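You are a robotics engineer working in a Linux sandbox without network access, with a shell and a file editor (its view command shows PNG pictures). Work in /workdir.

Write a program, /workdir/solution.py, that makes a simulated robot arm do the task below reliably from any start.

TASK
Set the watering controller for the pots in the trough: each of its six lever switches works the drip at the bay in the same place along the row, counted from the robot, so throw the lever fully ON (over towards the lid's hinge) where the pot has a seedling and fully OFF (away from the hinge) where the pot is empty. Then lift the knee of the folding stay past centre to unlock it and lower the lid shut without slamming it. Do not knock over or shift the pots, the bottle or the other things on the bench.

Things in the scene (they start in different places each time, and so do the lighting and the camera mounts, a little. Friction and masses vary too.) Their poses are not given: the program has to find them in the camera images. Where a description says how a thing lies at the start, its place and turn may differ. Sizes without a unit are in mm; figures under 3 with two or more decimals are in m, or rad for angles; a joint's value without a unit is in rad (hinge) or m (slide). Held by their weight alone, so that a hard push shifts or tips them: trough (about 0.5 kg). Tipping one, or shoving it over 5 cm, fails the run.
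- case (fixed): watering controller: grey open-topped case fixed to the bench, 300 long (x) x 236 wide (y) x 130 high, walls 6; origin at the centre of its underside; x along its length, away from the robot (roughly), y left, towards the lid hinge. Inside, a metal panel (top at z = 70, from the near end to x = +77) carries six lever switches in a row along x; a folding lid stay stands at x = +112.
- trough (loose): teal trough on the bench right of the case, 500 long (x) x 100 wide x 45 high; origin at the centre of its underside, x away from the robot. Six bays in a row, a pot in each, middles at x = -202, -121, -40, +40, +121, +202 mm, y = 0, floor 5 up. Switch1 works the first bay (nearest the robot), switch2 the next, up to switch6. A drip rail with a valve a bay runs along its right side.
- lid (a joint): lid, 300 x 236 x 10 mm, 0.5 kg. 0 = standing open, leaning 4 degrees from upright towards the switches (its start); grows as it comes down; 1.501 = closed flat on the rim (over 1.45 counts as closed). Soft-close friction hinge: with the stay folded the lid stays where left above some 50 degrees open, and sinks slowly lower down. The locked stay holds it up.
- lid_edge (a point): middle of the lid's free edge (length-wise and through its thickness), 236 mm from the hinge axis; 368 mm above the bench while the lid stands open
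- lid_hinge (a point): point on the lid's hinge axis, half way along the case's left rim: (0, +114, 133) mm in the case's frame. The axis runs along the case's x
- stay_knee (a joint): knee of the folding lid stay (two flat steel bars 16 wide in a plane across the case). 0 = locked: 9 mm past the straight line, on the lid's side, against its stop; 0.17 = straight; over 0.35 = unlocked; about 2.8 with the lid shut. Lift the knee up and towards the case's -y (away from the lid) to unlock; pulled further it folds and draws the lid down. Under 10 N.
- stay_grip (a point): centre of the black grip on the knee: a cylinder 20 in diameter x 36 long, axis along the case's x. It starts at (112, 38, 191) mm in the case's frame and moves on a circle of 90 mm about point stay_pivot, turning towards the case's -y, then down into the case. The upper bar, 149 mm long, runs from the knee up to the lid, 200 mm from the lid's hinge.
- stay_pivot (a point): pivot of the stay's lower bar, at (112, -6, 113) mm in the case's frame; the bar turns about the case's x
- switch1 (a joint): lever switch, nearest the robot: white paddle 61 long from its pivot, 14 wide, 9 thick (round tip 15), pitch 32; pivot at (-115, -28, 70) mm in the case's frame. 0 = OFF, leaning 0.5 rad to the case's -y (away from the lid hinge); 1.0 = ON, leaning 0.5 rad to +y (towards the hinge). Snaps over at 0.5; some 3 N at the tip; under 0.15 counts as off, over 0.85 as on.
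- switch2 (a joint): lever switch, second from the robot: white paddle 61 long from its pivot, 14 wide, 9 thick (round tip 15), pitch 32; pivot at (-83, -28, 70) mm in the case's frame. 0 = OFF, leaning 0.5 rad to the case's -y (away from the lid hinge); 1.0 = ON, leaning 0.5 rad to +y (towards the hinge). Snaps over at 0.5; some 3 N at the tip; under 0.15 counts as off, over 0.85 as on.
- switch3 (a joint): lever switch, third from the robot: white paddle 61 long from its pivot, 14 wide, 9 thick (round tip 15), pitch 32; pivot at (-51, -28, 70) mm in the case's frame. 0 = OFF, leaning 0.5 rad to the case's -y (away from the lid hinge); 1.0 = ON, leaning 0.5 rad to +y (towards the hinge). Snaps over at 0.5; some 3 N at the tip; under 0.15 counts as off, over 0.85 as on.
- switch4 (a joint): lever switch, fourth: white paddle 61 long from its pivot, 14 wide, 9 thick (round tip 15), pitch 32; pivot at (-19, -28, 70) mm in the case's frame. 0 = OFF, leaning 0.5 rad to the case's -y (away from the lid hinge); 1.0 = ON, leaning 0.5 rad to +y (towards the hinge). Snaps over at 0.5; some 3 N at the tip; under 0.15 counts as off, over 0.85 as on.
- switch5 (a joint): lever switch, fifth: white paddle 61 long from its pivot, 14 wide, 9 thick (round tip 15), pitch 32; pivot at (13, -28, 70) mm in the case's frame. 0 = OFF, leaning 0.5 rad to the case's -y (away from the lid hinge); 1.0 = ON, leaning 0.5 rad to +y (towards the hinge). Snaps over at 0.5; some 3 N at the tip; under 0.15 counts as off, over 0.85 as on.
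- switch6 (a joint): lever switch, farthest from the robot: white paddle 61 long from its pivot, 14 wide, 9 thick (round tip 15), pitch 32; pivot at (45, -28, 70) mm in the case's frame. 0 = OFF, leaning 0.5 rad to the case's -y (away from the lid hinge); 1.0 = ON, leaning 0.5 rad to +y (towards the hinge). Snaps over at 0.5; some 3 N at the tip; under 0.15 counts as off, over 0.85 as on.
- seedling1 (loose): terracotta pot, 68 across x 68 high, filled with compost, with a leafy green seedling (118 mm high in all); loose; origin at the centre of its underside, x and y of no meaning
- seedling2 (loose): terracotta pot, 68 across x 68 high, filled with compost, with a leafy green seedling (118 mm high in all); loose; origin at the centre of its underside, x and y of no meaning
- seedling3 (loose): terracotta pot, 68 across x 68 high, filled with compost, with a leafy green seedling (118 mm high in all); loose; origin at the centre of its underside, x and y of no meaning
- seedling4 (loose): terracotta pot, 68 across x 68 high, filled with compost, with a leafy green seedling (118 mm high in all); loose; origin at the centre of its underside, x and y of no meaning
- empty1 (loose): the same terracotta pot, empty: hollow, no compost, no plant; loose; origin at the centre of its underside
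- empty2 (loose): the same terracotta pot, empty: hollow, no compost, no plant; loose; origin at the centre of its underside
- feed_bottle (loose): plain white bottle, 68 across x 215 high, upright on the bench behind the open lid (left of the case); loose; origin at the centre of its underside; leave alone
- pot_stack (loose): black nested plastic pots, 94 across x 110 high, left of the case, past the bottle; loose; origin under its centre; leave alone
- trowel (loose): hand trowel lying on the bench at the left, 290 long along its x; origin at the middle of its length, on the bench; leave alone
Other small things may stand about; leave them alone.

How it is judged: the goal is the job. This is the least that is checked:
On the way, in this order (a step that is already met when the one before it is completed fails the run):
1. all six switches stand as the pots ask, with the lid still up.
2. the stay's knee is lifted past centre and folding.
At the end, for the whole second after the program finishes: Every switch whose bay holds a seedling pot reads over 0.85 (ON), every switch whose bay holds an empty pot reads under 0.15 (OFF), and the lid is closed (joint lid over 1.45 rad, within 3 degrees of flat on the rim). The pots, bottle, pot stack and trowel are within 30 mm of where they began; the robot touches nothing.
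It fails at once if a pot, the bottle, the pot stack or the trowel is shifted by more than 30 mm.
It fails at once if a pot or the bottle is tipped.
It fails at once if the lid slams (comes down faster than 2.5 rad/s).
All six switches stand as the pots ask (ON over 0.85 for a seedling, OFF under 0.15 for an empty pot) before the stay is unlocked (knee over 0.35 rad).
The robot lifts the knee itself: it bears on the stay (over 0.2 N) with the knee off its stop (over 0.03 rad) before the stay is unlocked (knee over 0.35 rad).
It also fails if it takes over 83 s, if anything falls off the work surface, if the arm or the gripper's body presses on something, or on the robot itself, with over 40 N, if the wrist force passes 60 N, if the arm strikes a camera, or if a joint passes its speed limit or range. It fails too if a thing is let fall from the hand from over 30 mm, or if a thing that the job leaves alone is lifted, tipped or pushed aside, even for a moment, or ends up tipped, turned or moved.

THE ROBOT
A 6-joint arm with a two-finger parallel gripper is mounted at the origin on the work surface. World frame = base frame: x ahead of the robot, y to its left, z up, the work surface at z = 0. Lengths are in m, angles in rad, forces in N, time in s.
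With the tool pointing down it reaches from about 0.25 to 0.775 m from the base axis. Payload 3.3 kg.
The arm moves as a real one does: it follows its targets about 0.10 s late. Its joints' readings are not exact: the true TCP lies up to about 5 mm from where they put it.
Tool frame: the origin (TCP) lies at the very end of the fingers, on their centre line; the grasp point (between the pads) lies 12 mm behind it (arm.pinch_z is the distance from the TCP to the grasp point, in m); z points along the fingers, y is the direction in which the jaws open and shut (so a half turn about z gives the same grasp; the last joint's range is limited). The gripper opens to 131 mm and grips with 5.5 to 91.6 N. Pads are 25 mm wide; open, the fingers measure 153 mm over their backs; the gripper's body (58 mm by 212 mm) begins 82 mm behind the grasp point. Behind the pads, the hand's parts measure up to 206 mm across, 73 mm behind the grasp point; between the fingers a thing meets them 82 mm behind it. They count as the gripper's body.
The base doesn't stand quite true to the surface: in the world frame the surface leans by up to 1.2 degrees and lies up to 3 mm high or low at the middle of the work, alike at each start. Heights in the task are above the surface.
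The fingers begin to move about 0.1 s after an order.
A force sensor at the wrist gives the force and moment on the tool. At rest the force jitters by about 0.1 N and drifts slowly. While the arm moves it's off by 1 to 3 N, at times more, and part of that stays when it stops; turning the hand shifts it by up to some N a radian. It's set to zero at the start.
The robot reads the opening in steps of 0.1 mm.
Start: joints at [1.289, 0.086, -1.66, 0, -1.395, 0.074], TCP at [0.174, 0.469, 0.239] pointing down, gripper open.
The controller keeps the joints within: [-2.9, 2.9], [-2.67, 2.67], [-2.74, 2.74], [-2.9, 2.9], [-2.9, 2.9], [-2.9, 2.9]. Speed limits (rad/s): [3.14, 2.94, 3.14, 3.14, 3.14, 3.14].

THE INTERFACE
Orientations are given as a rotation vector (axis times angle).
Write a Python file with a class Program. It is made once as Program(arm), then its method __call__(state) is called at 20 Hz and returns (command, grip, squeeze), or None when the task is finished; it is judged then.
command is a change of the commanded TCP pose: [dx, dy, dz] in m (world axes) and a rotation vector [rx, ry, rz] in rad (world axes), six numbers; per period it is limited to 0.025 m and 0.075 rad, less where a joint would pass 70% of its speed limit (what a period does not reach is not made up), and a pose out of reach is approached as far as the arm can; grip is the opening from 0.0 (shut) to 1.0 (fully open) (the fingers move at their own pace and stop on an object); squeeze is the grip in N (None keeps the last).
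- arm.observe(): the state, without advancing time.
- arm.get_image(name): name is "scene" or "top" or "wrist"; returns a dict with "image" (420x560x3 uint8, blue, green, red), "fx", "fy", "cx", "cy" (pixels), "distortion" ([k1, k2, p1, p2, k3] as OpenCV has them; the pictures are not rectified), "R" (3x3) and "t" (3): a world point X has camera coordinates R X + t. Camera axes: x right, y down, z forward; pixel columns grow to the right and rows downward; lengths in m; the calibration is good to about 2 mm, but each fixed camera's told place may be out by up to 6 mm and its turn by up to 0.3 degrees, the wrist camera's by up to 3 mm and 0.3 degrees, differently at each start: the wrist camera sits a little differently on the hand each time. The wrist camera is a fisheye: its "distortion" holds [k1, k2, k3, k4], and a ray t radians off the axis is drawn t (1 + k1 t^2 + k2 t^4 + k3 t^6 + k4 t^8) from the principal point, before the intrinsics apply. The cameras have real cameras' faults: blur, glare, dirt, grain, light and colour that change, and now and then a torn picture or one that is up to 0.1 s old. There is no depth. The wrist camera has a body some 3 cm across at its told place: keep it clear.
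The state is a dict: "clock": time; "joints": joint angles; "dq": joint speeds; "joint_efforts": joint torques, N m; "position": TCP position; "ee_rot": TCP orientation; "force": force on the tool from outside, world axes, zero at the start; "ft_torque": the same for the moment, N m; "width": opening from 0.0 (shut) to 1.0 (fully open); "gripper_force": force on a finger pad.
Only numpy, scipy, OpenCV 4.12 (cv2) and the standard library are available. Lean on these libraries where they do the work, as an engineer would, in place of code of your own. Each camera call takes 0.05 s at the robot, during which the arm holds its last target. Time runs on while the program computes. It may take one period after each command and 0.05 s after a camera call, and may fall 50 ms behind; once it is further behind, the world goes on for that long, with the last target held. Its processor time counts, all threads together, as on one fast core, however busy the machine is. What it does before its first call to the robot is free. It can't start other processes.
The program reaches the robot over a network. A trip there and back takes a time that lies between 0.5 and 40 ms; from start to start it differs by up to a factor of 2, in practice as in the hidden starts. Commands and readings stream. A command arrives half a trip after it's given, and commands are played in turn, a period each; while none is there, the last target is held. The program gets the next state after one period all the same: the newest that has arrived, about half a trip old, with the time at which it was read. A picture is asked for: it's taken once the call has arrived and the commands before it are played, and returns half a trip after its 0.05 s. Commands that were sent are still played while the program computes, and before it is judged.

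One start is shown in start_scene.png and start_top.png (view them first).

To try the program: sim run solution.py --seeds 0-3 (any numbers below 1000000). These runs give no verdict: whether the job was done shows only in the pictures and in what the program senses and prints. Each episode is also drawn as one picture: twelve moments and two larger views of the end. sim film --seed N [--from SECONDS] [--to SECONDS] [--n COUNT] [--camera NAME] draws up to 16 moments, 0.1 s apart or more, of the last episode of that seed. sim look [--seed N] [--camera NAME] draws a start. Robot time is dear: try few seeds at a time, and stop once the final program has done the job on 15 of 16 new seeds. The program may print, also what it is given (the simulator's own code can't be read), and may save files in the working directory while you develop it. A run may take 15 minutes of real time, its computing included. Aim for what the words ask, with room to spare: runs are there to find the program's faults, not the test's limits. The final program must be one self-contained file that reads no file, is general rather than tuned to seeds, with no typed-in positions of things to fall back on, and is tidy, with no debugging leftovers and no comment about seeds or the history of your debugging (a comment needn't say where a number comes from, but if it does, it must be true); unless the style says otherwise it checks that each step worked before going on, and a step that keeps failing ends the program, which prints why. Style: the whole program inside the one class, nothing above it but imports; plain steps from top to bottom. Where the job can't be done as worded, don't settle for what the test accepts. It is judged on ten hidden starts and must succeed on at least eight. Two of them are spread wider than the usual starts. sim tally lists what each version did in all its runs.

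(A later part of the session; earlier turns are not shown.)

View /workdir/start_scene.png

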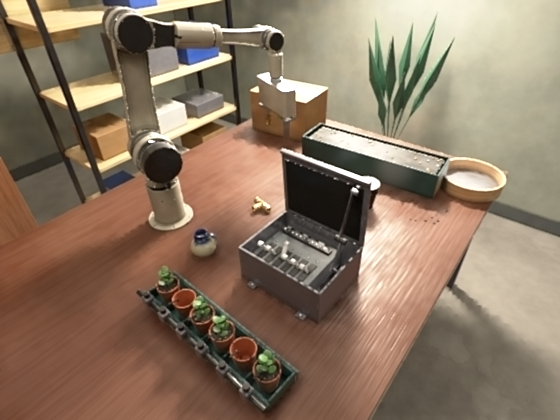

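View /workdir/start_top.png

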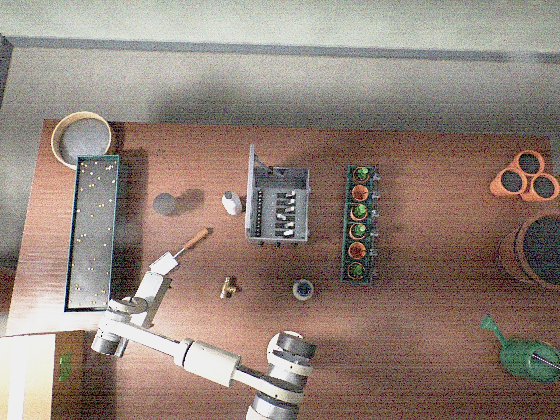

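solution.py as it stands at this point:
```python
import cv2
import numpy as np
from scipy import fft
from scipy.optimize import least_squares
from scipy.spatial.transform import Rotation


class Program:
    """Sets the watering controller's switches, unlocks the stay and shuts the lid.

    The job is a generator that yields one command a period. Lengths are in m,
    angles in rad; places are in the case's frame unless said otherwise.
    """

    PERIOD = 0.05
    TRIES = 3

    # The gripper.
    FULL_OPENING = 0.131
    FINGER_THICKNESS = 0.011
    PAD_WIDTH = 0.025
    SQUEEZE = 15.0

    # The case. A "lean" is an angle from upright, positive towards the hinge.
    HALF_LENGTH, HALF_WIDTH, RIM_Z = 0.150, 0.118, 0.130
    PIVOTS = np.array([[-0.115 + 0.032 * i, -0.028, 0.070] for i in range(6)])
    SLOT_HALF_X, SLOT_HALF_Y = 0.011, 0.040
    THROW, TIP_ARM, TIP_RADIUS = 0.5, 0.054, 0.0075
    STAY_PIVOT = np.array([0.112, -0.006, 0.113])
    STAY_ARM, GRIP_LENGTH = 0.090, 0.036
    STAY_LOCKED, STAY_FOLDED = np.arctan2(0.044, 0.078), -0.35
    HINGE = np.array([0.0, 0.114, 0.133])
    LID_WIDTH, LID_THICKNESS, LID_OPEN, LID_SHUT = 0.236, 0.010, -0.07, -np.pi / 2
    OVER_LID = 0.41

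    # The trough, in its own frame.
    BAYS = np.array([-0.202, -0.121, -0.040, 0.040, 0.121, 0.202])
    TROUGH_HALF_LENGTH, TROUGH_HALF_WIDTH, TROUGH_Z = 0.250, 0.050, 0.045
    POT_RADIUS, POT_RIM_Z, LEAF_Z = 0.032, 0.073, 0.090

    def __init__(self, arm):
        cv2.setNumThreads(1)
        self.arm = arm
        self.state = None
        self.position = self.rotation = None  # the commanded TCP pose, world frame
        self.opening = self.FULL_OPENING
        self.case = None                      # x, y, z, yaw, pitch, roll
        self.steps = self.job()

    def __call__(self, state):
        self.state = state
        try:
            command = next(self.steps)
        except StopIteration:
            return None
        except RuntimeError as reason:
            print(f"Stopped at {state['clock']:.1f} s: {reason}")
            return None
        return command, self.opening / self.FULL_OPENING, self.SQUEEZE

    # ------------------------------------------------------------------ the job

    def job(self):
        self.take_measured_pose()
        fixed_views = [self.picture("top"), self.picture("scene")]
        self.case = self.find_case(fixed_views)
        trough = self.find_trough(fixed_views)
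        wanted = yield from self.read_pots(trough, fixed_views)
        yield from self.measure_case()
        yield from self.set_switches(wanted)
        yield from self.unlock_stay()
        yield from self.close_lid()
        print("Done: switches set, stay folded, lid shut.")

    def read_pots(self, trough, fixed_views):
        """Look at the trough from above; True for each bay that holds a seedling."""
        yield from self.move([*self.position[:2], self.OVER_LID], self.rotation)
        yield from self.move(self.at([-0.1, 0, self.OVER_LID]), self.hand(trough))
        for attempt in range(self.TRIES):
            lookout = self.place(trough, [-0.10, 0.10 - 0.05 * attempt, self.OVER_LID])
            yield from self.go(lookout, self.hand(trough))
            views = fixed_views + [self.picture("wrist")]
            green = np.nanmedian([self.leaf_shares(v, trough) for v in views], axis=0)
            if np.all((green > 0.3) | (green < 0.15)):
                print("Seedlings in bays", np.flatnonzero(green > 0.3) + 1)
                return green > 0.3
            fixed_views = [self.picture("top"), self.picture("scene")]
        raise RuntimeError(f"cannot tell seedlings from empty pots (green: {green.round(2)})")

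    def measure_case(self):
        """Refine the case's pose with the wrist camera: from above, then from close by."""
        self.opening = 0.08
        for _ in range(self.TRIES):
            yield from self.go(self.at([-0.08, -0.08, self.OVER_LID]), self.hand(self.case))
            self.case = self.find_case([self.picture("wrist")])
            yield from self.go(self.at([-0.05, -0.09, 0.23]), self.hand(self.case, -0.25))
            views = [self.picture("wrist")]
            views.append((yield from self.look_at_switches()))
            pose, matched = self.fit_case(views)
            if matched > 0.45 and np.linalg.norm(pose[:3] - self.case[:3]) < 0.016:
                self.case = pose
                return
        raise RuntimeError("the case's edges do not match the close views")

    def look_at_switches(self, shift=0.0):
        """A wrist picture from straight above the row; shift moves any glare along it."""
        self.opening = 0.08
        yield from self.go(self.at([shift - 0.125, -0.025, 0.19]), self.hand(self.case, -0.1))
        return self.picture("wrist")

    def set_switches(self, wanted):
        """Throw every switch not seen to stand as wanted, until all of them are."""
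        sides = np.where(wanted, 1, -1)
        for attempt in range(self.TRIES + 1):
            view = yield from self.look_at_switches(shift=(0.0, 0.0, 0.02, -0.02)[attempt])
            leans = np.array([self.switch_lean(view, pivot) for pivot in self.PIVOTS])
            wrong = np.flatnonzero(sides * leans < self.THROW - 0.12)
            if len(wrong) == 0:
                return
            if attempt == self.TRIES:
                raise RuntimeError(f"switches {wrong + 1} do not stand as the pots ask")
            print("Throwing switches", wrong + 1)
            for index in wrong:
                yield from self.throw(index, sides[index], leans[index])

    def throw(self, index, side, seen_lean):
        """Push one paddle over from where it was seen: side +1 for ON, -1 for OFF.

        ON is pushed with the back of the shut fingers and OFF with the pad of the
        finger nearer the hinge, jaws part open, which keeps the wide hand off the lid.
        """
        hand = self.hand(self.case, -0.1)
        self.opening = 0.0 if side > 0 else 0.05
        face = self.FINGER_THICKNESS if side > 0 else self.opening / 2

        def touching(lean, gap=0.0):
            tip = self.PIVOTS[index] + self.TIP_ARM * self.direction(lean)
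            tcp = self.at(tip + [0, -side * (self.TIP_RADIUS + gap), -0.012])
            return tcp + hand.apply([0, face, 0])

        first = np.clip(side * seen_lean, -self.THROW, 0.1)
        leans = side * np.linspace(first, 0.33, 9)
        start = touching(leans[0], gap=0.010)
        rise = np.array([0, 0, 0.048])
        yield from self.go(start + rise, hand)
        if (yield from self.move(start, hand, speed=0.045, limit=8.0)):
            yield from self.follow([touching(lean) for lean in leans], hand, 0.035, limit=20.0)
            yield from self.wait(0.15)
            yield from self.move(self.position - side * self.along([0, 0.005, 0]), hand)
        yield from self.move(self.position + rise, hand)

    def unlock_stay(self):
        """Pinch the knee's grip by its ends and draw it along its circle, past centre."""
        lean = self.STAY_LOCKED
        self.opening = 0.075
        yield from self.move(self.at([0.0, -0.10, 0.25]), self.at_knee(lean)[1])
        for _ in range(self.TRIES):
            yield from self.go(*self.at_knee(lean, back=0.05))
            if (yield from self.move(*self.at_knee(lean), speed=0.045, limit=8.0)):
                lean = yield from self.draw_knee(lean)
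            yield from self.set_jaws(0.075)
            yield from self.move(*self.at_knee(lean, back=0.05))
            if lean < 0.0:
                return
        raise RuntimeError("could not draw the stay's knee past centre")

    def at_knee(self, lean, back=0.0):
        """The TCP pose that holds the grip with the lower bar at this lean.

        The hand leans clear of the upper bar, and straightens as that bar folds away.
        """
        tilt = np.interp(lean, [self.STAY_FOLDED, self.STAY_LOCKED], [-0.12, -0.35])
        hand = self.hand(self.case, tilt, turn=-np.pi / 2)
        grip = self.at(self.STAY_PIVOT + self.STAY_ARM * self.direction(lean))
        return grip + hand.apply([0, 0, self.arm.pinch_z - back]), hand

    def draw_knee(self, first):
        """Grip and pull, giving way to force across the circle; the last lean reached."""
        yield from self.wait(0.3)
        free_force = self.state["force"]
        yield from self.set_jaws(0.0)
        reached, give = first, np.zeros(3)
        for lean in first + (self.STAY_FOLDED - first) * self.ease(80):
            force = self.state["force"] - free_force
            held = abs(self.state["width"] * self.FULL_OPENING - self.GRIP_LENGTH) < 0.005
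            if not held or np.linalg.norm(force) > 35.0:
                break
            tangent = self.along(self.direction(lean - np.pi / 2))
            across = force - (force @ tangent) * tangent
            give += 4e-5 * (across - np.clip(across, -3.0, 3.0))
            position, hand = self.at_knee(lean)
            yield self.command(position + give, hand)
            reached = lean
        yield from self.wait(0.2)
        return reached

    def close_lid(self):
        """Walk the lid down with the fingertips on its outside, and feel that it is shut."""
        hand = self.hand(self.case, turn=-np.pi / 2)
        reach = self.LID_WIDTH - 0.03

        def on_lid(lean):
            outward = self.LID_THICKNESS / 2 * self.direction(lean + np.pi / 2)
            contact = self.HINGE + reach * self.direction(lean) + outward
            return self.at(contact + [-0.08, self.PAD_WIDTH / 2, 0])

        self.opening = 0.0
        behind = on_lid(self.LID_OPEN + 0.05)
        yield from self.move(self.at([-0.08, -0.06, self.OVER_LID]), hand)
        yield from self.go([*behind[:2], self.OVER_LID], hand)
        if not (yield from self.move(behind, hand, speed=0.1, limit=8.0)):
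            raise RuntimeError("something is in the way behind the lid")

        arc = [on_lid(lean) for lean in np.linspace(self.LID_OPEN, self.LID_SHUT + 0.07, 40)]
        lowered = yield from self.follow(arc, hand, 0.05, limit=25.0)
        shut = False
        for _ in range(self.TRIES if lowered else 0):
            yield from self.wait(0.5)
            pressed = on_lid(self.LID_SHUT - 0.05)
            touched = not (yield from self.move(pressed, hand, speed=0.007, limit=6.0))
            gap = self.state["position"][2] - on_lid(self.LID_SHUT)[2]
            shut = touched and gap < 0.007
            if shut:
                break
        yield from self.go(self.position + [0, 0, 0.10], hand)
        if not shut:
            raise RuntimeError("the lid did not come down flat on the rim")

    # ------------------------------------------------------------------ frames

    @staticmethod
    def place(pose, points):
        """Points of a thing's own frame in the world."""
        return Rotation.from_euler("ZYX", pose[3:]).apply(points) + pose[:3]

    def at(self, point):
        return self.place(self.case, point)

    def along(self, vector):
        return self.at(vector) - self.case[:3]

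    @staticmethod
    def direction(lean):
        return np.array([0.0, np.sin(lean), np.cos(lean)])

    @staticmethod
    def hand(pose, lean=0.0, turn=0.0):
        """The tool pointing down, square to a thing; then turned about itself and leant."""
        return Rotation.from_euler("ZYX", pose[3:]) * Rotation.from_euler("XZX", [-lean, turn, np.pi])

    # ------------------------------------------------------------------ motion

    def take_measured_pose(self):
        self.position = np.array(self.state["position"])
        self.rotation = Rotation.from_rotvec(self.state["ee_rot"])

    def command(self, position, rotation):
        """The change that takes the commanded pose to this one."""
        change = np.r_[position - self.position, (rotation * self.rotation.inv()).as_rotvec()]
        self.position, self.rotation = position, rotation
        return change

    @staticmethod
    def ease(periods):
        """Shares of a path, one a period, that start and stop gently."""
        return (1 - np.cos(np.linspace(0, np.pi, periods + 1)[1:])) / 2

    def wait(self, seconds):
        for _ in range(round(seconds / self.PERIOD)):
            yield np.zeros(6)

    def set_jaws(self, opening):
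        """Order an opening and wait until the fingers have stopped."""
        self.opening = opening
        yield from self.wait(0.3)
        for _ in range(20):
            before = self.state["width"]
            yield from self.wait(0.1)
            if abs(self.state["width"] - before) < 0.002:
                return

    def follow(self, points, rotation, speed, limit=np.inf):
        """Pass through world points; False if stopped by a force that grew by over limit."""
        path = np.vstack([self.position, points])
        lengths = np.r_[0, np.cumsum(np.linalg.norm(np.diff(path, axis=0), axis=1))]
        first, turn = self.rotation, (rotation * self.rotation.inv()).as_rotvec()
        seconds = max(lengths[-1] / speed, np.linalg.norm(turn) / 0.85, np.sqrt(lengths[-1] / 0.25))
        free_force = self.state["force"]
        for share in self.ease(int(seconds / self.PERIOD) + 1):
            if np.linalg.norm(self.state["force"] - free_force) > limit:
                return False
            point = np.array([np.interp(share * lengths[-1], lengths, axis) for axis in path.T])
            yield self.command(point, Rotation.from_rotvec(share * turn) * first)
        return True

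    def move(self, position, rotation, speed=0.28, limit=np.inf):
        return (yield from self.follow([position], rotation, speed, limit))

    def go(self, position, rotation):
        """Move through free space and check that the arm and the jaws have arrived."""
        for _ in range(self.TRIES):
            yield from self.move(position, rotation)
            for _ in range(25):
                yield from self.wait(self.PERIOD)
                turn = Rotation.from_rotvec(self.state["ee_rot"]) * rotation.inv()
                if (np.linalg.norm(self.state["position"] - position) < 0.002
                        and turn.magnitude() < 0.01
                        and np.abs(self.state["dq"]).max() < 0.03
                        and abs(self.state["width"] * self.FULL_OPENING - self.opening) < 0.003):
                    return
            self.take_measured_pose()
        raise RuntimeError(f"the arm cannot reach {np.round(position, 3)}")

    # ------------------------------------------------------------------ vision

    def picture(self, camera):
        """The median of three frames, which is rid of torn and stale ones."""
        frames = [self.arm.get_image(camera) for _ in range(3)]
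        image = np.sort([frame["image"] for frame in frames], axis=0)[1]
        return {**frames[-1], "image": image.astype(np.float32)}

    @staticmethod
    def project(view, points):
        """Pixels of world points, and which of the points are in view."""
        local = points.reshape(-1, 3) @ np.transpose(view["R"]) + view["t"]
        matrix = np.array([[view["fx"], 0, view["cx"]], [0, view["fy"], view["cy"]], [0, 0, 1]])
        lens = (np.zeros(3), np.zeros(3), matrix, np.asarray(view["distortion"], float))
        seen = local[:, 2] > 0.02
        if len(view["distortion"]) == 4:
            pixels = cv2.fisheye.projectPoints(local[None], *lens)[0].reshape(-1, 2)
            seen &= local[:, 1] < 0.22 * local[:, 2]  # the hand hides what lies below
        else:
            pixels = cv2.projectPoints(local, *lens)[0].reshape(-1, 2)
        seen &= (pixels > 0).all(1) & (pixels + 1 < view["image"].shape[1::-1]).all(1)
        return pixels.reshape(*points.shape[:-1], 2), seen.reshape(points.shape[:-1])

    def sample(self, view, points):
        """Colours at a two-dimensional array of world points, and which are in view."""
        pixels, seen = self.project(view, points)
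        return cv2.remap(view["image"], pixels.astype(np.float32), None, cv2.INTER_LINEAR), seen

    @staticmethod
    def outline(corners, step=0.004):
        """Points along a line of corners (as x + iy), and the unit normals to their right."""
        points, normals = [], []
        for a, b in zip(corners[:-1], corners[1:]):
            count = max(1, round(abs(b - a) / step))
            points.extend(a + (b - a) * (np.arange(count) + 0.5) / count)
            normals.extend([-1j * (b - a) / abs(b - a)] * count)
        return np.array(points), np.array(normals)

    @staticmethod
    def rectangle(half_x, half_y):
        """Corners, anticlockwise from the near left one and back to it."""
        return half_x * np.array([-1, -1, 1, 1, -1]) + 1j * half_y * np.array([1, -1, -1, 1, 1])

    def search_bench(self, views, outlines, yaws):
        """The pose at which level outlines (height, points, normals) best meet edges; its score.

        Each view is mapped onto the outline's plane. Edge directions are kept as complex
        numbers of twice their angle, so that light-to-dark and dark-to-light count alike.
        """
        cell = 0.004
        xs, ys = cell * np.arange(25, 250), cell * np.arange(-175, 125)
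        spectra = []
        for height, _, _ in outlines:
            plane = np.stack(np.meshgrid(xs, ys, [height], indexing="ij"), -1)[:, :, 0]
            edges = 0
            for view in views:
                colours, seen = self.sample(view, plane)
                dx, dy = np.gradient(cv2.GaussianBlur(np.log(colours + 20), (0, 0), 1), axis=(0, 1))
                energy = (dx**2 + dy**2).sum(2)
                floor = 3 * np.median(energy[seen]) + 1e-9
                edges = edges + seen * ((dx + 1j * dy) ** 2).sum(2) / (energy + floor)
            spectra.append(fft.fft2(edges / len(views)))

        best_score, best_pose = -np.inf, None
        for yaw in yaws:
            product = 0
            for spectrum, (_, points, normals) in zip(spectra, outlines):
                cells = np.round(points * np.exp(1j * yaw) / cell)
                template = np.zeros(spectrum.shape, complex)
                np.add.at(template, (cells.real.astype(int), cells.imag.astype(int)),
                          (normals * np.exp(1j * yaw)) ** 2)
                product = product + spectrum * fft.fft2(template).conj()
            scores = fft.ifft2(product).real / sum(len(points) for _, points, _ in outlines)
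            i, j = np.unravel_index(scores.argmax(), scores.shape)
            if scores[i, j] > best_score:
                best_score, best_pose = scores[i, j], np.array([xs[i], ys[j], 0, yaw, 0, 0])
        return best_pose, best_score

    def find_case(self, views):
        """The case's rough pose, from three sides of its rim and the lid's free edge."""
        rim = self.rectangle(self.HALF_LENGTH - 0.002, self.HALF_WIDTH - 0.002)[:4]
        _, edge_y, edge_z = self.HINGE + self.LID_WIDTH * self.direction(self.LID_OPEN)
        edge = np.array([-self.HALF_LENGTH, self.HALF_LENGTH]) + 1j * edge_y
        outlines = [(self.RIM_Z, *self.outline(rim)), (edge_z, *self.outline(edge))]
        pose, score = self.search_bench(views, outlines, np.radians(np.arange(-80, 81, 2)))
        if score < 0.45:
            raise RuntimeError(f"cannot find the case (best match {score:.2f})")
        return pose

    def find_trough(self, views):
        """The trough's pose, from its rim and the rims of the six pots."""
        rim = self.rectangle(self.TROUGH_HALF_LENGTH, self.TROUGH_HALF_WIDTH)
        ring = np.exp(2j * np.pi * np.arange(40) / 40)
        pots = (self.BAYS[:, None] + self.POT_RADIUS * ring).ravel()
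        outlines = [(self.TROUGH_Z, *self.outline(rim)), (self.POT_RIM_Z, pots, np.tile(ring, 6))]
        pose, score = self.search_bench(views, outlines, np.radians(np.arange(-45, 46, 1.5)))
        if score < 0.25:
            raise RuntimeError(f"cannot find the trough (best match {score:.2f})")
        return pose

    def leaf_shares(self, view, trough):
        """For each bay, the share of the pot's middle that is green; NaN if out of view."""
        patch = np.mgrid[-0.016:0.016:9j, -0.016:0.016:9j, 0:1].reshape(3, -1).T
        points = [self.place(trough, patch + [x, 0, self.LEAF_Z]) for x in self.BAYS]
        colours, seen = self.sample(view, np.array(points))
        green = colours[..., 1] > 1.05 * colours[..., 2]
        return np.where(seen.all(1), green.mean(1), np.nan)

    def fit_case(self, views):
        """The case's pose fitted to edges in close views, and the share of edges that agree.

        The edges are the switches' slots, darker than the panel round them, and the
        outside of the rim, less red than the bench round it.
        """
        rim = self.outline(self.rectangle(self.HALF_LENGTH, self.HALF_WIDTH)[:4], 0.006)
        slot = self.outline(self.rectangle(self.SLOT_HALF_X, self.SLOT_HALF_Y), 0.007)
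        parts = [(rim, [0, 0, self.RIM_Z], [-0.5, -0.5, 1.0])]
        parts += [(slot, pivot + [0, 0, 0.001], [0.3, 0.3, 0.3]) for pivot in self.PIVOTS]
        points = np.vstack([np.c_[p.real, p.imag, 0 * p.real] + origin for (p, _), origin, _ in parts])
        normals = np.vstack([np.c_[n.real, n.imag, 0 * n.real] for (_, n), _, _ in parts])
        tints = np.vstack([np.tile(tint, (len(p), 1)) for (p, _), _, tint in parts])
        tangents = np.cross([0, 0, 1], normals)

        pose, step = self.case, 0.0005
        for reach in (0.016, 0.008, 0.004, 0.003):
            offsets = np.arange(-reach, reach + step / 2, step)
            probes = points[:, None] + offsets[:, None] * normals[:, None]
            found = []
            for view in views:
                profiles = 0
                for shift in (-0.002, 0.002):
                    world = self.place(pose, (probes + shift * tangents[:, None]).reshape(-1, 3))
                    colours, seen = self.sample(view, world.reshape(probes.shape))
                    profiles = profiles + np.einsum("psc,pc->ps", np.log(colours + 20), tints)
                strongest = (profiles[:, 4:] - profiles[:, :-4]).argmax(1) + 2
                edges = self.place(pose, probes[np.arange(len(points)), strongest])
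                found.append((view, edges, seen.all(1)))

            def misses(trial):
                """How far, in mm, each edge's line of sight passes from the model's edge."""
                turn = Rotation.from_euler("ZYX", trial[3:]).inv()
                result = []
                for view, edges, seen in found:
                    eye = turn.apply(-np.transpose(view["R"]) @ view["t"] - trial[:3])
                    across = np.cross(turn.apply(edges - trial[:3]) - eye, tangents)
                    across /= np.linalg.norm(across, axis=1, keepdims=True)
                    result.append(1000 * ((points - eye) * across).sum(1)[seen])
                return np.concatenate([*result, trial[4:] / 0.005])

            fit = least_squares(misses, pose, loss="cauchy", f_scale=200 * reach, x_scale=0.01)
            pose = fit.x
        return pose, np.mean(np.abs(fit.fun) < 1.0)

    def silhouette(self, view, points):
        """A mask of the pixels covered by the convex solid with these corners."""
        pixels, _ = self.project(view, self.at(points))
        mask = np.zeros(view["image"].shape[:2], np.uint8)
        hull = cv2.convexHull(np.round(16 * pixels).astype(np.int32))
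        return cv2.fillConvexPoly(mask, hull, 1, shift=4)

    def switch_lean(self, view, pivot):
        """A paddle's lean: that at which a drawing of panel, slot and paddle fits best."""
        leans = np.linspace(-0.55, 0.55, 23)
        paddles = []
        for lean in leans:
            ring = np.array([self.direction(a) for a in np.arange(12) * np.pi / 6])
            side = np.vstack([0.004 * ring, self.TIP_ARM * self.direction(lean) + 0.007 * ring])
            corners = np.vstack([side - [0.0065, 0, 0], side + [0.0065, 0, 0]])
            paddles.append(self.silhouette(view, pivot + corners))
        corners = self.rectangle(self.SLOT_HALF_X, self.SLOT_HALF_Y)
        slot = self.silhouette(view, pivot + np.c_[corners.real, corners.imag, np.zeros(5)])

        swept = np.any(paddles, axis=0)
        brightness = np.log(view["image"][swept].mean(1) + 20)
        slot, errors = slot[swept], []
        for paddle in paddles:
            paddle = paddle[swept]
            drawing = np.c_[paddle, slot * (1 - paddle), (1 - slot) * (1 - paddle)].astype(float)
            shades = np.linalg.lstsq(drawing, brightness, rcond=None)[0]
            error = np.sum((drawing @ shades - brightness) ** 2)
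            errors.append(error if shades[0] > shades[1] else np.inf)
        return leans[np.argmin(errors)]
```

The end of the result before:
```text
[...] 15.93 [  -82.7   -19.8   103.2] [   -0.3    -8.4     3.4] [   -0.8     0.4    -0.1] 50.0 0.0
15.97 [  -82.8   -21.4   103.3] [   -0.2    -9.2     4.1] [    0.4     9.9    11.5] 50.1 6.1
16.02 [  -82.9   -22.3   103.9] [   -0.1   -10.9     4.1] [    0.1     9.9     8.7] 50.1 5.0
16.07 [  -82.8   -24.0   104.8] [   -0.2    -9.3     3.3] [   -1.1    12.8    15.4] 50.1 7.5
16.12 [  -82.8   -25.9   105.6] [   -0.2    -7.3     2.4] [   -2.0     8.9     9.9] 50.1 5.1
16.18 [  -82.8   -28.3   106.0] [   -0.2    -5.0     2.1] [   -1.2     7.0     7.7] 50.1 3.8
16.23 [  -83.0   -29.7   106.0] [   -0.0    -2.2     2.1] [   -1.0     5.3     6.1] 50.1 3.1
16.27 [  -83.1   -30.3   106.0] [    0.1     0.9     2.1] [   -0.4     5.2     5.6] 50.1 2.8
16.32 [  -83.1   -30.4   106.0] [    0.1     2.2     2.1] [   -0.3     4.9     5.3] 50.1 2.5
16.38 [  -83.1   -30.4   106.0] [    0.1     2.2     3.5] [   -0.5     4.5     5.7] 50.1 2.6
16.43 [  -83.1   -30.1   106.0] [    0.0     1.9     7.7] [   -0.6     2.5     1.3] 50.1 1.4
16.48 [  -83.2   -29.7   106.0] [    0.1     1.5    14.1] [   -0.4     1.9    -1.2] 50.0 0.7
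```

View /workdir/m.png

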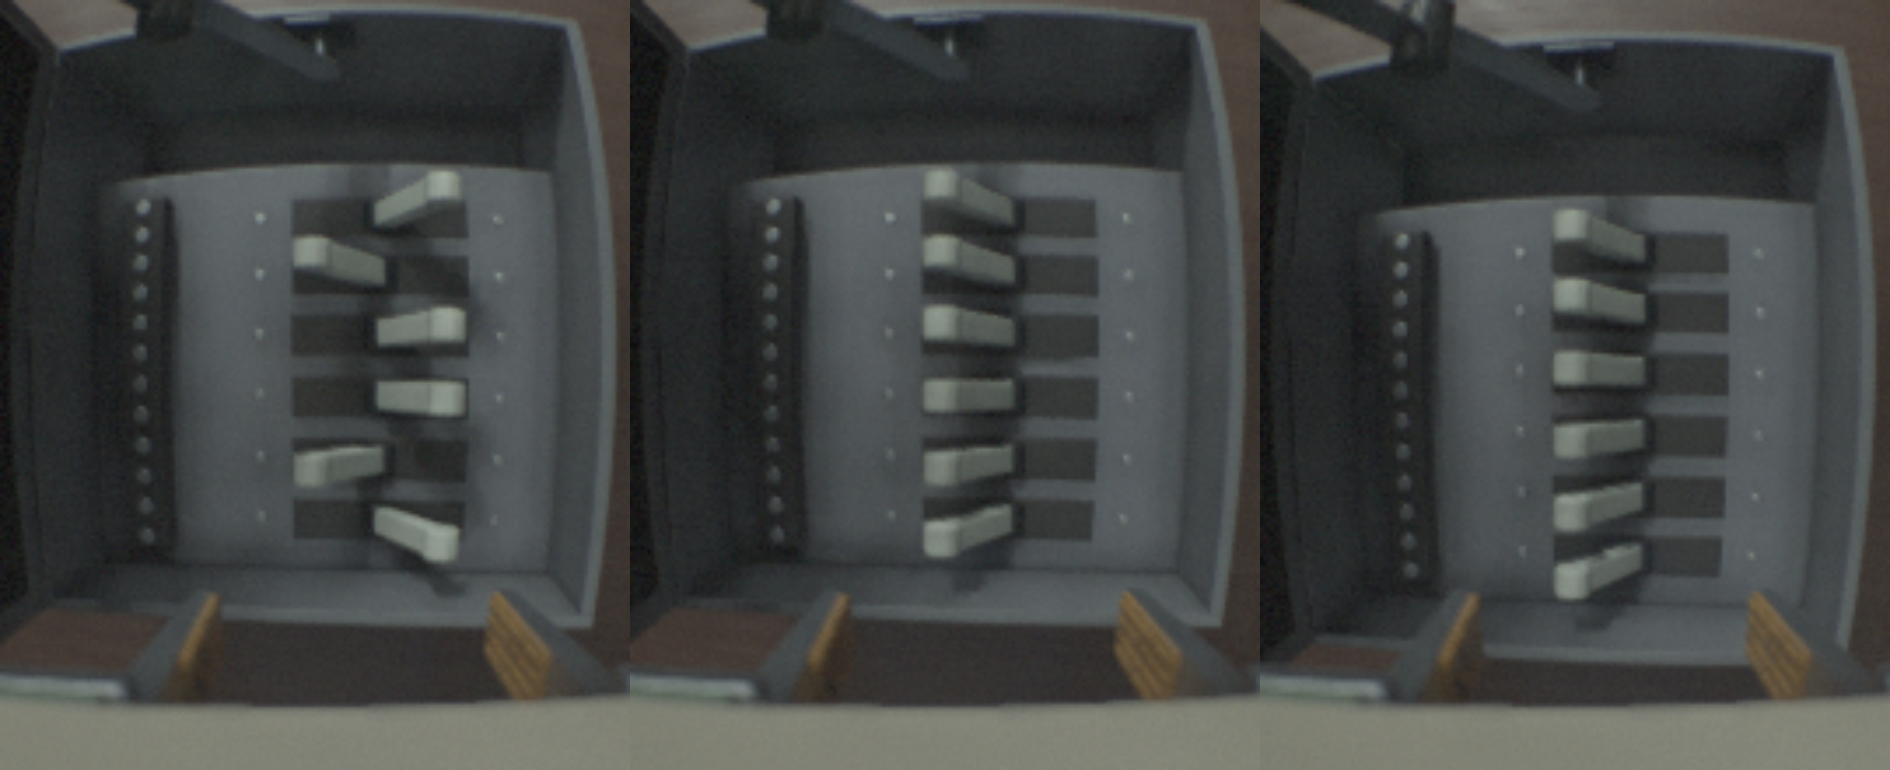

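```bash
cd /workdir; python3 - <<'E'
s=open('solution.py').read()
a=s.index('    def switch_lean')
s=s[:a]+'''    def switch_lean(self, view, pivot):
        """A paddle's lean: that at which a drawing of panel, slot and paddle fits best."""
        leans = np.linspace(-0.55, 0.55, 23)
        ring = np.array([self.direction(a) for a in np.arange(12) * np.pi / 6])
        paddles = []
        for lean in leans:
            side = np.vstack([0.004 * ring, self.TIP_ARM * self.direction(lean) + 0.007 * ring])
            corners = np.vstack([side - [0.0065, 0, 0], side + [0.0065, 0, 0]])
            paddles.append(self.silhouette(view, pivot + corners))

        # The background's parts: 0 beyond the panel, 1 the panel, 2 the slot.
        slot = self.rectangle(self.SLOT_HALF_X, self.SLOT_HALF_Y)
        panel = [[x, y, pivot[2]] for x in self.PANEL_ENDS for y in (-0.1, 0.1)]
        background = (self.silhouette(view, np.array(panel))
                      + self.silhouette(view, pivot + np.c_[slot.real, slot.imag, np.zeros(5)]))

        swept = np.any(paddles, axis=0)
        brightness = np.log(view["image"][swept].mean(1) + 20)
        errors = []
        for paddle in paddles:
            parts = np.where(paddle[swept], 3, background[swept])
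            shades = np.bincount(parts, brightness) / np.bincount(parts).clip(1)
            error = np.sum((shades[parts] - brightness) ** 2)
            errors.append(error if shades[3] > shades[2] else np.inf)
        self.E = errors
        return leans[np.argmin(errors)]
'''
s=s.replace("    SLOT_HALF_X, SLOT","    PANEL_ENDS = (-0.144, 0.077)\n    SLOT_HALF_X, SLOT")
s=s.replace('''        finger nearer the hinge, jaws part open, which keeps the wide hand off the lid.
''','''        finger nearer the hinge, jaws part open, which keeps the wide hand off the lid.
        The finger rises faster than the paddle's tip, so that friction cannot jam it.
''')
s=s.replace('''            tcp = self.at(tip + [0, -side * (self.TIP_RADIUS + gap), -0.012])
''','''            depth = np.interp(side * lean, [-self.THROW, 0.0], [0.017, 0.010]) + 0.6 * gap
            tcp = self.at(tip + [0, -side * (self.TIP_RADIUS + gap), -depth])
''')
s=s.replace('''        rise = np.array([0, 0, 0.048])
        yield from self.go(start + rise, hand)
''','''        clear_z = self.at(self.PIVOTS[index])[2] + 0.083
        yield from self.go([*start[:2], clear_z], hand)
''').replace("yield from self.move(self.position + rise, hand)","yield from self.move([*self.position[:2], clear_z], hand)")
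s=s.replace("shift - 0.125","shift - 0.112").replace("(0.0, 0.0, 0.02, -0.02)","(0.0, 0.0, -0.02, 0.01)")
s=s.replace("hand, 0.035, limit=20.0","hand, 0.035, limit=25.0")
open('solution.py','w').write(s)
E
cat > t.py <<'E'
import pickle,glob,os,time,numpy as np
from solution import Program
np.set_printoptions(precision=2,suppress=True,linewidth=160)
P=Program(None)
L=np.linspace(-.55,.55,23)
for f in sorted(glob.glob('d/r_*')):
  o=pickle.load(open(f,'rb')); P.case=o['case']; print(f)
  for t,c,v in o['pics']:
    eye=-v['R'].T@v['t']
    if c!='wrist' or eye[2]>.39: continue
    v['image']=v['image'].astype(np.float32); r=[];m=[]
    for p in P.PIVOTS:
        r.append(P.switch_lean(v,p)); E=np.array(P.E); m.append(E[abs(L-r[-1])>.14].min()/E.min())
    print(np.array(r),np.array(m))
E
python3 t.py
```

```text
d/r_0.0208_0.5740.pkl
[-0.45  0.55  0.   -0.5   0.5  -0.45] [1.96 1.66 5.84 1.96 1.56 1.04]
[-0.5   0.5   0.   -0.55  0.5  -0.45] [1.55 1.89 4.12 1.45 2.01 1.11]
[ 0.5  -0.55  0.5  -0.55  0.5   0.5 ] [1.38 2.15 2.31 1.67 1.72 1.18]
d/r_0.0285_0.5522.pkl
[-0.5  -0.5   0.5  -0.5  -0.5  -0.45] [1.77 2.06 2.31 1.86 1.54 1.08]
[-0.5  -0.5   0.5  -0.55 -0.5  -0.45] [1.44 1.96 1.89 1.53 1.59 1.19]
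[-0.5  0.5  0.5  0.5 -0.5  0.5] [1.54 1.78 1.98 2.   1.69 1.22]
d/r_0.0556_0.5686.pkl
[-0.5  -0.45  0.5  -0.55  0.55 -0.5 ] [1.69 2.31 1.98 2.14 1.5  1.72]
[-0.45 -0.5   0.5  -0.55  0.55 -0.55] [2.16 1.77 2.2  1.66 1.47 1.43]
[ 0.55 -0.5  -0.5   0.55  0.55  0.5 ] [1.81 1.57 1.7  1.57 1.27 1.22]
d/r_0.0790_0.5617.pkl
[-0.5   0.55 -0.5  -0.45  0.55 -0.4 ] [1.96 2.08 1.88 1.68 1.27 1.01]
[-0.5   0.55 -0.55 -0.5   0.55 -0.25] [1.95 1.66 1.61 1.41 1.26 1.03]
[0.5  0.55 0.55 0.55 0.55 0.1 ] [1.56 1.33 1.61 1.36 1.17 1.07]
[0.55 0.55 0.55 0.55 0.5  0.15] [1.31 1.38 1.45 1.47 1.32 1.13]
[0.5  0.55 0.55 0.5  0.5  0.1 ] [1.52 1.49 1.38 1.24 1.19 1.05]
d/r_0.0846_0.5684.pkl
[-0.5  -0.55 -0.5  -0.55 -0.5  -0.45] [1.64 1.86 1.81 1.44 1.45 1.15]
[-0.5  -0.55 -0.55 -0.55 -0.55 -0.5 ] [1.52 1.73 1.45 1.4  1.34 1.12]
[ 0.5   0.5  -0.55  0.5  -0.55  0.5 ] [1.71 1.94 1.67 1.83 1.48 1.37]
```

```bash
cd /workdir; cat > t2.py <<'E'
import pickle,glob,numpy as np,cv2
from solution import Program
np.set_printoptions(precision=2,suppress=True,linewidth=160)
P=Program(None)
out=[]
for f,k in (('d/r_0.0790_0.5617.pkl',-3),('d/r_0.0208_0.5740.pkl',-3),('d/r_0.0556_0.5686.pkl',-1)):
  o=pickle.load(open(f,'rb')); P.case=o['case']; v=o['pics'][k][2]
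  im=cv2.resize(v['image'],None,fx=7,fy=7,interpolation=cv2.INTER_CUBIC); im=cv2.convertScaleAbs(im,alpha=1.5)
  ring=np.array([P.direction(a) for a in np.arange(12)*np.pi/6])
  for p in P.PIVOTS:
    for lean in (-.5,.5):
      side=np.vstack([.0045*ring,.054*P.direction(lean)+.0075*ring]); c=np.vstack([side-[.007,0,0],side+[.007,0,0]])
      uv=(P.project(v,P.at(p+c))[0]+.5)*7-.5
      cv2.polylines(im,[cv2.convexHull(uv.astype(np.int32))],True,(0,0,255),1)
  out.append(im[95*7:235*7,255*7:340*7])
cv2.imwrite('m.png',np.hstack(out))
E
python3 t2.py
```

View /workdir/m.png

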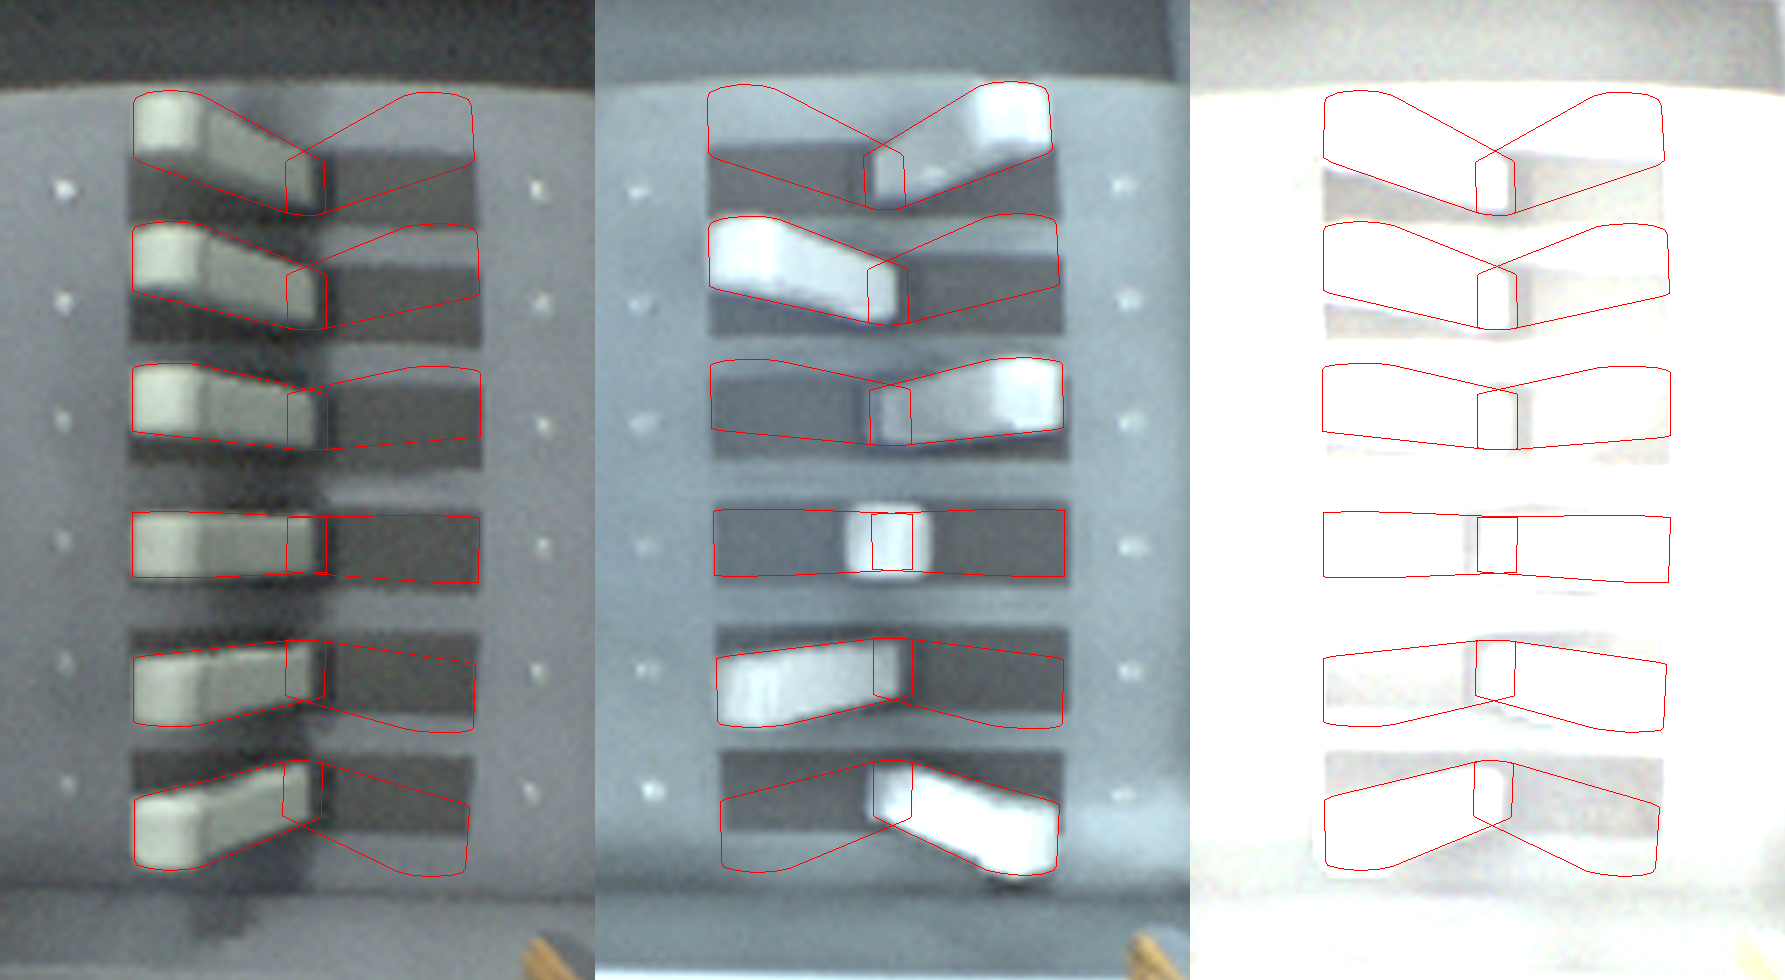

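```bash
cd /workdir; python3 - <<'E'
s=open('solution.py').read()
a=s.index('    def silhouette')
s=s[:a]+'''    def switch_lean(self, view, pivot):
        """A paddle's lean: that whose outline best matches what is bright in the dark slot."""
        half_x, half_y = self.SLOT_HALF_X - 0.002, self.SLOT_HALF_Y - 0.001
        slot = np.mgrid[-half_x:half_x:13j, -half_y:half_y:60j, 0:1].reshape(3, -1).T
        slot = self.at(pivot + slot)
        brightness = np.log(self.sample(view, slot[None])[0][0].mean(1) + 20)
        pixels, _ = self.project(view, slot)

        leans = np.linspace(-0.55, 0.55, 23)
        ring = np.array([self.direction(a) for a in np.arange(12) * np.pi / 6])
        matches = []
        for lean in leans:
            tip = self.TIP_ARM * self.direction(lean) + self.TIP_RADIUS * ring
            side = pivot + np.vstack([0.004 * ring, tip])
            corners = np.vstack([side - [0.007, 0, 0], side + [0.007, 0, 0]])
            hull = ConvexHull(self.project(view, self.at(corners))[0]).equations
            outside = (pixels @ hull[:, :2].T + hull[:, 2]).max(1)
            matches.append(np.corrcoef(-np.tanh(outside), brightness)[0, 1])
        self.E = matches
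        return leans[np.argmax(matches)]
'''
s=s.replace("    PANEL_ENDS = (-0.144, 0.077)\n","").replace("from scipy.spatial.transform","from scipy.spatial import ConvexHull\nfrom scipy.spatial.transform")
open('solution.py','w').write(s)
E
sed -i 's/m.append(.*/m.append((E.max(),E.max()-E[abs(L-r[-1])>.14].max()))/; s/print(np.array(r),np.array(m))/print(np.array(r),*np.array(m).T)/' t.py; python3 t.py
```

```text
d/r_0.0208_0.5740.pkl
[-0.45  0.55  0.   -0.5   0.5  -0.4 ] [0.92 0.92 0.97 0.87 0.92 0.82] [0.08 0.09 0.32 0.23 0.1  0.06]
[-0.45  0.55  0.   -0.5   0.5  -0.45] [0.91 0.91 0.97 0.88 0.92 0.89] [0.07 0.11 0.31 0.21 0.14 0.09]
[ 0.5  -0.5   0.5  -0.5   0.5   0.45] [0.84 0.96 0.93 0.91 0.91 0.85] [0.09 0.19 0.22 0.19 0.13 0.05]
d/r_0.0285_0.5522.pkl
[-0.5  -0.55  0.5  -0.5  -0.5  -0.4 ] [0.89 0.91 0.93 0.87 0.81 0.7 ] [0.13 0.14 0.17 0.23 0.11 0.07]
[-0.5  -0.5   0.5  -0.55 -0.5  -0.45] [0.8  0.91 0.92 0.86 0.81 0.8 ] [0.08 0.21 0.15 0.13 0.16 0.09]
[-0.5  0.5  0.5  0.5 -0.5  0.5] [0.84 0.92 0.92 0.93 0.84 0.84] [0.1  0.14 0.15 0.15 0.16 0.06]
d/r_0.0556_0.5686.pkl
[-0.45 -0.5   0.5  -0.5   0.55 -0.5 ] [0.87 0.93 0.89 0.93 0.93 0.9 ] [0.11 0.08 0.17 0.14 0.11 0.12]
[-0.45 -0.5   0.55 -0.55  0.55 -0.55] [0.86 0.93 0.86 0.91 0.92 0.91] [0.13 0.1  0.11 0.1  0.11 0.1 ]
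[ 0.5  -0.5  -0.5   0.55  0.55  0.5 ] [0.93 0.87 0.89 0.87 0.86 0.82] [0.1  0.12 0.13 0.13 0.1  0.08]
d/r_0.0790_0.5617.pkl
[-0.5   0.55 -0.5  -0.5   0.5  -0.3 ] [0.94 0.88 0.94 0.89 0.84 0.61] [0.13 0.16 0.15 0.09 0.07 0.04]
[-0.5   0.55 -0.5  -0.5   0.5  -0.3 ] [0.92 0.91 0.93 0.91 0.85 0.75] [0.1  0.13 0.15 0.12 0.11 0.04]
[0.5  0.55 0.55 0.55 0.5  0.4 ] [0.81 0.81 0.79 0.79 0.7  0.46] [0.16 0.14 0.2  0.16 0.1  0.03]
[0.5  0.55 0.55 0.55 0.5  0.5 ] [0.82 0.82 0.81 0.81 0.75 0.57] [0.14 0.13 0.18 0.18 0.18 0.03]
[0.55 0.55 0.55 0.5  0.45 0.35] [0.8  0.8  0.79 0.71 0.62 0.24] [0.13 0.19 0.19 0.18 0.05 0.03]
d/r_0.0846_0.5684.pkl
[-0.5  -0.55 -0.55 -0.55 -0.5  -0.45] [0.8  0.93 0.78 0.81 0.82 0.85] [0.11 0.12 0.18 0.18 0.19 0.11]
[-0.5  -0.55 -0.55 -0.55 -0.5  -0.5 ] [0.84 0.9  0.74 0.78 0.83 0.87] [0.09 0.13 0.19 0.19 0.17 0.07]
[ 0.5  0.5 -0.5  0.5 -0.5  0.5] [0.89 0.94 0.83 0.93 0.9  0.9 ] [0.08 0.17 0.3  0.17 0.15 0.06]
```

```bash
cd /workdir; python3 - <<'E'
s=open('solution.py').read()
s=s.replace("        self.E = matches\n","")
a=s.index('    def look_at_switches'); b=s.index('    def throw')
s=s[:a]+'''    def look_down(self, x):
        """A wrist picture with the camera straight above the row of switches, at x."""
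        self.opening = 0.08
        yield from self.go(self.at([x - self.CAMERA_AHEAD, -0.025, 0.19]), self.hand(self.case, -0.1))
        return self.picture("wrist")

    def read_switches(self, shift):
        """The six leans, three at a time so that each paddle is seen against its slot."""
        leans = []
        for pivots in np.split(self.PIVOTS, 2):
            view = yield from self.look_down(pivots[1, 0] + shift)
            leans += [self.switch_lean(view, pivot) for pivot in pivots]
        return np.array(leans)

    def set_switches(self, wanted):
        """Throw every switch not seen fully over as wanted, until all of them are."""
        sides = np.where(wanted, 1, -1)
        shifts = [0.0, 0.0, -0.015, 0.015]  # later looks are from elsewhere, in case of glare
        for attempt, shift in enumerate(shifts):
            leans = yield from self.read_switches(shift)
            wrong = np.flatnonzero(sides * leans < self.THROW - 0.12)
            if len(wrong) == 0:
                return
            if attempt == len(shifts) - 1:
                raise RuntimeError(f"switches {wrong + 1} do not stand as the pots ask")
            print("Throwing switches", wrong + 1)
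            for index in wrong[::-1]:
                yield from self.throw(index, sides[index], leans[index])

'''+s[b:]
s=s.replace("views.append((yield from self.look_at_switches()))","views.append((yield from self.look_down(-0.05)))")
s=s.replace("    SQUEEZE = 15.0\n","    SQUEEZE = 15.0\n    CAMERA_AHEAD = 0.075\n")
s=s.replace('''            yield from self.wait(0.5)
            pressed''','''            yield from self.move(arc[-1], hand)
            yield from self.wait(0.5)
            pressed''')
open('solution.py','w').write(s)
E
cat solution.py wrap.txt > dev.py; cp dev.py dev2.py; cat >> dev2.py <<'E'
    def close_lid(s):
        yield from super().close_lid()
        h=s.hand(s.case,turn=-np.pi/2)
        for x,y in ((-.08,.08),(-.13,-.105),(-.13,.08)):
            yield from s.go(s.at([x,y,.156]),h)
            yield from s.move(s.at([x,y,.13]),h,speed=.007,limit=6)
            yield from s.move(s.at([x,y,.16]),h)
E
sim run dev2.py --seeds 1
```

```text
seed 1: ran (75.0 s, 0.92 s of it while the program computed)
  peaks (forces smoothed over 0.04 s; joint_speed as a share of its limit): {'wrist_N': 18.66, 'joint_speed': 0.34}
  printed:
    search [0.568 0.052 0.035] 0.76
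    search [ 0.528 -0.208 -0.026] 0.58
    Seedlings in bays [1 3 4 6]
    search [0.572 0.048 0.035] 0.87
    fit [0.5772 0.0507 0.0023 0.0396 0.0096 0.0007] 0.71 moved [5. 3. 2.]
    -0.50 0.55 -0.50 -0.50 0.50 -0.50 t 10.6
    Throwing switches [1 2 3 4 5 6]
    0.55 -0.50 0.55 0.55 -0.50 0.50 t 40.4
    guard t 61.9 limit 6 [-79.9 -78.7 142.7]
    guard t 66.3 limit 6 [-79.9  80.2 141.8]
    guard t 69.8 limit 6 [-129.9 -104.9  142.6]
    guard t 73.4 limit 6 [-129.9   80.2  141.6]
    Done: switches set, stay folded, lid shut.
    file d/r_0.0790_0.5617.pkl
seed 1 drawn, picture: /workdir/pics/film_17_1.png
1 run
```

```bash
cd /workdir; python3 - <<'E'
s=open('solution.py').read()
s=s.replace('''    LID_WIDTH, LID_THICKNESS, LID_OPEN, LID_SHUT = 0.236, 0.010, -0.07, -np.pi / 2
''','''    LID_WIDTH, LID_OPEN, LID_SHUT = 0.236, -0.07, -np.pi / 2
    LID_OUTSIDE = 0.009  # the shut lid's top above the hinge axis
''').replace("self.LID_THICKNESS / 2 *","self.LID_OUTSIDE *").replace("self.LID_SHUT - 0.05","self.LID_SHUT - 0.06")
open('solution.py','w').write(s)
E
cat > pk.py <<'E'
import pickle,sys,numpy as np
for f in sys.argv[1:]:
    o=pickle.load(open(f,'rb')); T=np.array([l[0]['clock'] for l in o['log']]); F=np.array([l[0]['force'] for l in o['log']]); Q=np.array([l[0]['joints'] for l in o['log']])
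    def pk(a,b):
        m=(T>=a)&(T<=b); return round(float(np.linalg.norm(F[m]-F[m][0],axis=1).max()),1)
    M=o['marks']
    st=[i for i,m in enumerate(M) if m[2]==.045][-1]
    free=[pk(a,b) for i,(a,b,sp,l,ok) in enumerate(M) if sp==.28 and b-a>.6]
    print(f[2:],'down',max(pk(a,b) for a,b,sp,l,ok in M if sp==.045),'push',[pk(a,b) for a,b,sp,l,ok in M if sp==.035],'stay',pk(M[st][1],M[st+1][0]),'lid',[pk(a,b) for a,b,sp,l,ok in M if sp==.05],'q3max %.2f q5 %.2f q6 %.2f %.2f'%(Q[:,2].max(),Q[:,4].max(),Q[:,5].min(),Q[:,5].max()))
E
python3 pk.py d/r_0.0790_0.5617.pkl; mkdir -p old; mv d/r_* old; cat solution.py wrap.txt > dev.py; sim run dev.py --seeds 10-13; python3 pk.py d/r_*
```

```text
r_0.0790_0.5617.pkl down 2.2 push [4.5, 3.2, 3.6, 3.8, 4.1, 4.4] stay 20.8 lid [4.4] q3max -0.98 q5 -1.10 q6 -0.25 1.94
seed 10: ran (52.18 s, 0.76 s of it while the program computed)
  peaks (forces smoothed over 0.04 s; joint_speed as a share of its limit): {'wrist_N': 15.22, 'joint_speed': 0.53}
  printed:
    search [ 0.572 -0.028 -0.489] 0.85
    search [ 0.408 -0.32   0.079] 0.52
    Seedlings in bays [1 3 4 5]
    search [ 0.576 -0.028 -0.489] 0.87
    fit [ 0.5699 -0.0257  0.0016 -0.4698 -0.0026  0.0014] 0.73 moved [-6.  2.  2.]
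    -0.50 -0.50 0.55 -0.55 -0.50 -0.55 t 11.5
    Throwing switches [1 4 5]
    0.55 -0.50 0.55 0.55 0.50 -0.55 t 28.1
    guard t 49.9 limit 6 [-80.  -78.6 144.8]
    Done: switches set, stay folded, lid shut.
    file d/r_0.0293_0.5466.pkl
seed 11: ran (51.13 s, 0.74 s of it while the program computed)
  peaks (forces smoothed over 0.04 s; joint_speed as a share of its limit): {'wrist_N': 20.44, 'joint_speed': 0.48}
  printed:
    search [ 0.576  0.008 -0.593] 0.76
    search [ 0.4   -0.292 -0.105] 0.57
    Seedlings in bays [1 2 3 5]
    search [ 0.592  0.004 -0.593] 0.87
    fit [ 5.879e-01  9.800e-03  4.000e-04 -5.716e-01 -2.700e-03 -6.600e-03] 0.78 moved [-4.  6.  0.]
    -0.50 -0.50 -0.50 -0.55 0.50 -0.55 t 10.8
    Throwing switches [1 2 3]
    0.55 0.55 0.50 -0.55 0.50 -0.55 t 27.1
    guard t 49.0 limit 6 [-80.  -78.8 145. ]
    Done: switches set, stay folded, lid shut.
    file d/r_0.0431_0.5653.pkl
seed 12: ran (60.9 s, 0.9 s of it while the program computed)
  peaks (forces smoothed over 0.04 s; joint_speed as a share of its limit): {'wrist_N': 14.71, 'joint_speed': 0.31}
  printed:
    search [ 0.572  0.156 -0.244] 0.74
    search [ 0.512 -0.204 -0.105] 0.59
    Seedlings in bays [1 2 4 6]
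    search [ 0.572  0.152 -0.209] 0.81
    fit [ 0.5734  0.1536  0.0032 -0.222   0.0012  0.0035] 0.78 moved [1. 2. 3.]
    -0.55 0.50 0.55 -0.55 0.50 -0.50 t 10.9
    Throwing switches [1 3 4 5 6]
    0.50 0.50 -0.50 0.55 -0.50 0.50 t 36.5
    guard t 58.6 limit 6 [-79.9 -78.9 142.2]
    Done: switches set, stay folded, lid shut.
    file d/r_0.0805_0.5610.pkl
seed 13: ran (51.38 s, 0.65 s of it while the program computed)
  peaks (forces smoothed over 0.04 s; joint_speed as a share of its limit): {'wrist_N': 19.45, 'joint_speed': 0.31}
  printed:
    search [ 0.528  0.16  -0.105] 0.76
    search [ 0.548 -0.168 -0.157] 0.49
    Seedlings in bays [2 4 5 6]
    search [ 0.52   0.152 -0.105] 0.85
    fit [ 0.5249  0.1522  0.0033 -0.1124 -0.0084 -0.0047] 0.76 moved [5. 0. 3.]
    -0.50 0.50 0.55 -0.50 0.50 -0.50 t 10.4
    Throwing switches [3 4 6]
    -0.50 0.50 -0.55 0.55 0.50 0.50 t 27.1
    guard t 49.1 limit 6 [-80.  -78.8 142.5]
    Done: switches set, stay folded, lid shut.
    file d/r_0.0631_0.5688.pkl
seed 10 drawn, picture: /workdir/pics/film_21_10.png
seed 11 drawn, picture: /workdir/pics/film_21_11.png
seed 12 drawn, picture: /workdir/pics/film_21_12.png
seed 13 drawn, picture: /workdir/pics/film_21_13.png
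4 run
r_0.0293_0.5466.pkl down 2.1 push [3.2, 3.5, 3.0] stay 29.7 lid [4.6] q3max -1.07 q5 -1.04 q6 -0.63 2.33
r_0.0431_0.5653.pkl down 1.5 push [3.3, 3.4, 3.1] stay 12.8 lid [3.6] q3max -0.89 q5 -1.02 q6 -0.32 2.48
r_0.0631_0.5688.pkl down 1.5 push [4.0, 3.0, 3.2] stay 20.3 lid [2.3] q3max -1.17 q5 -1.04 q6 0.07 2.33
r_0.0805_0.5610.pkl down 2.1 push [3.8, 3.8, 2.6, 2.8, 3.5] stay 14.3 lid [2.7] q3max -0.95 q5 -1.04 q6 -0.03 2.37
```

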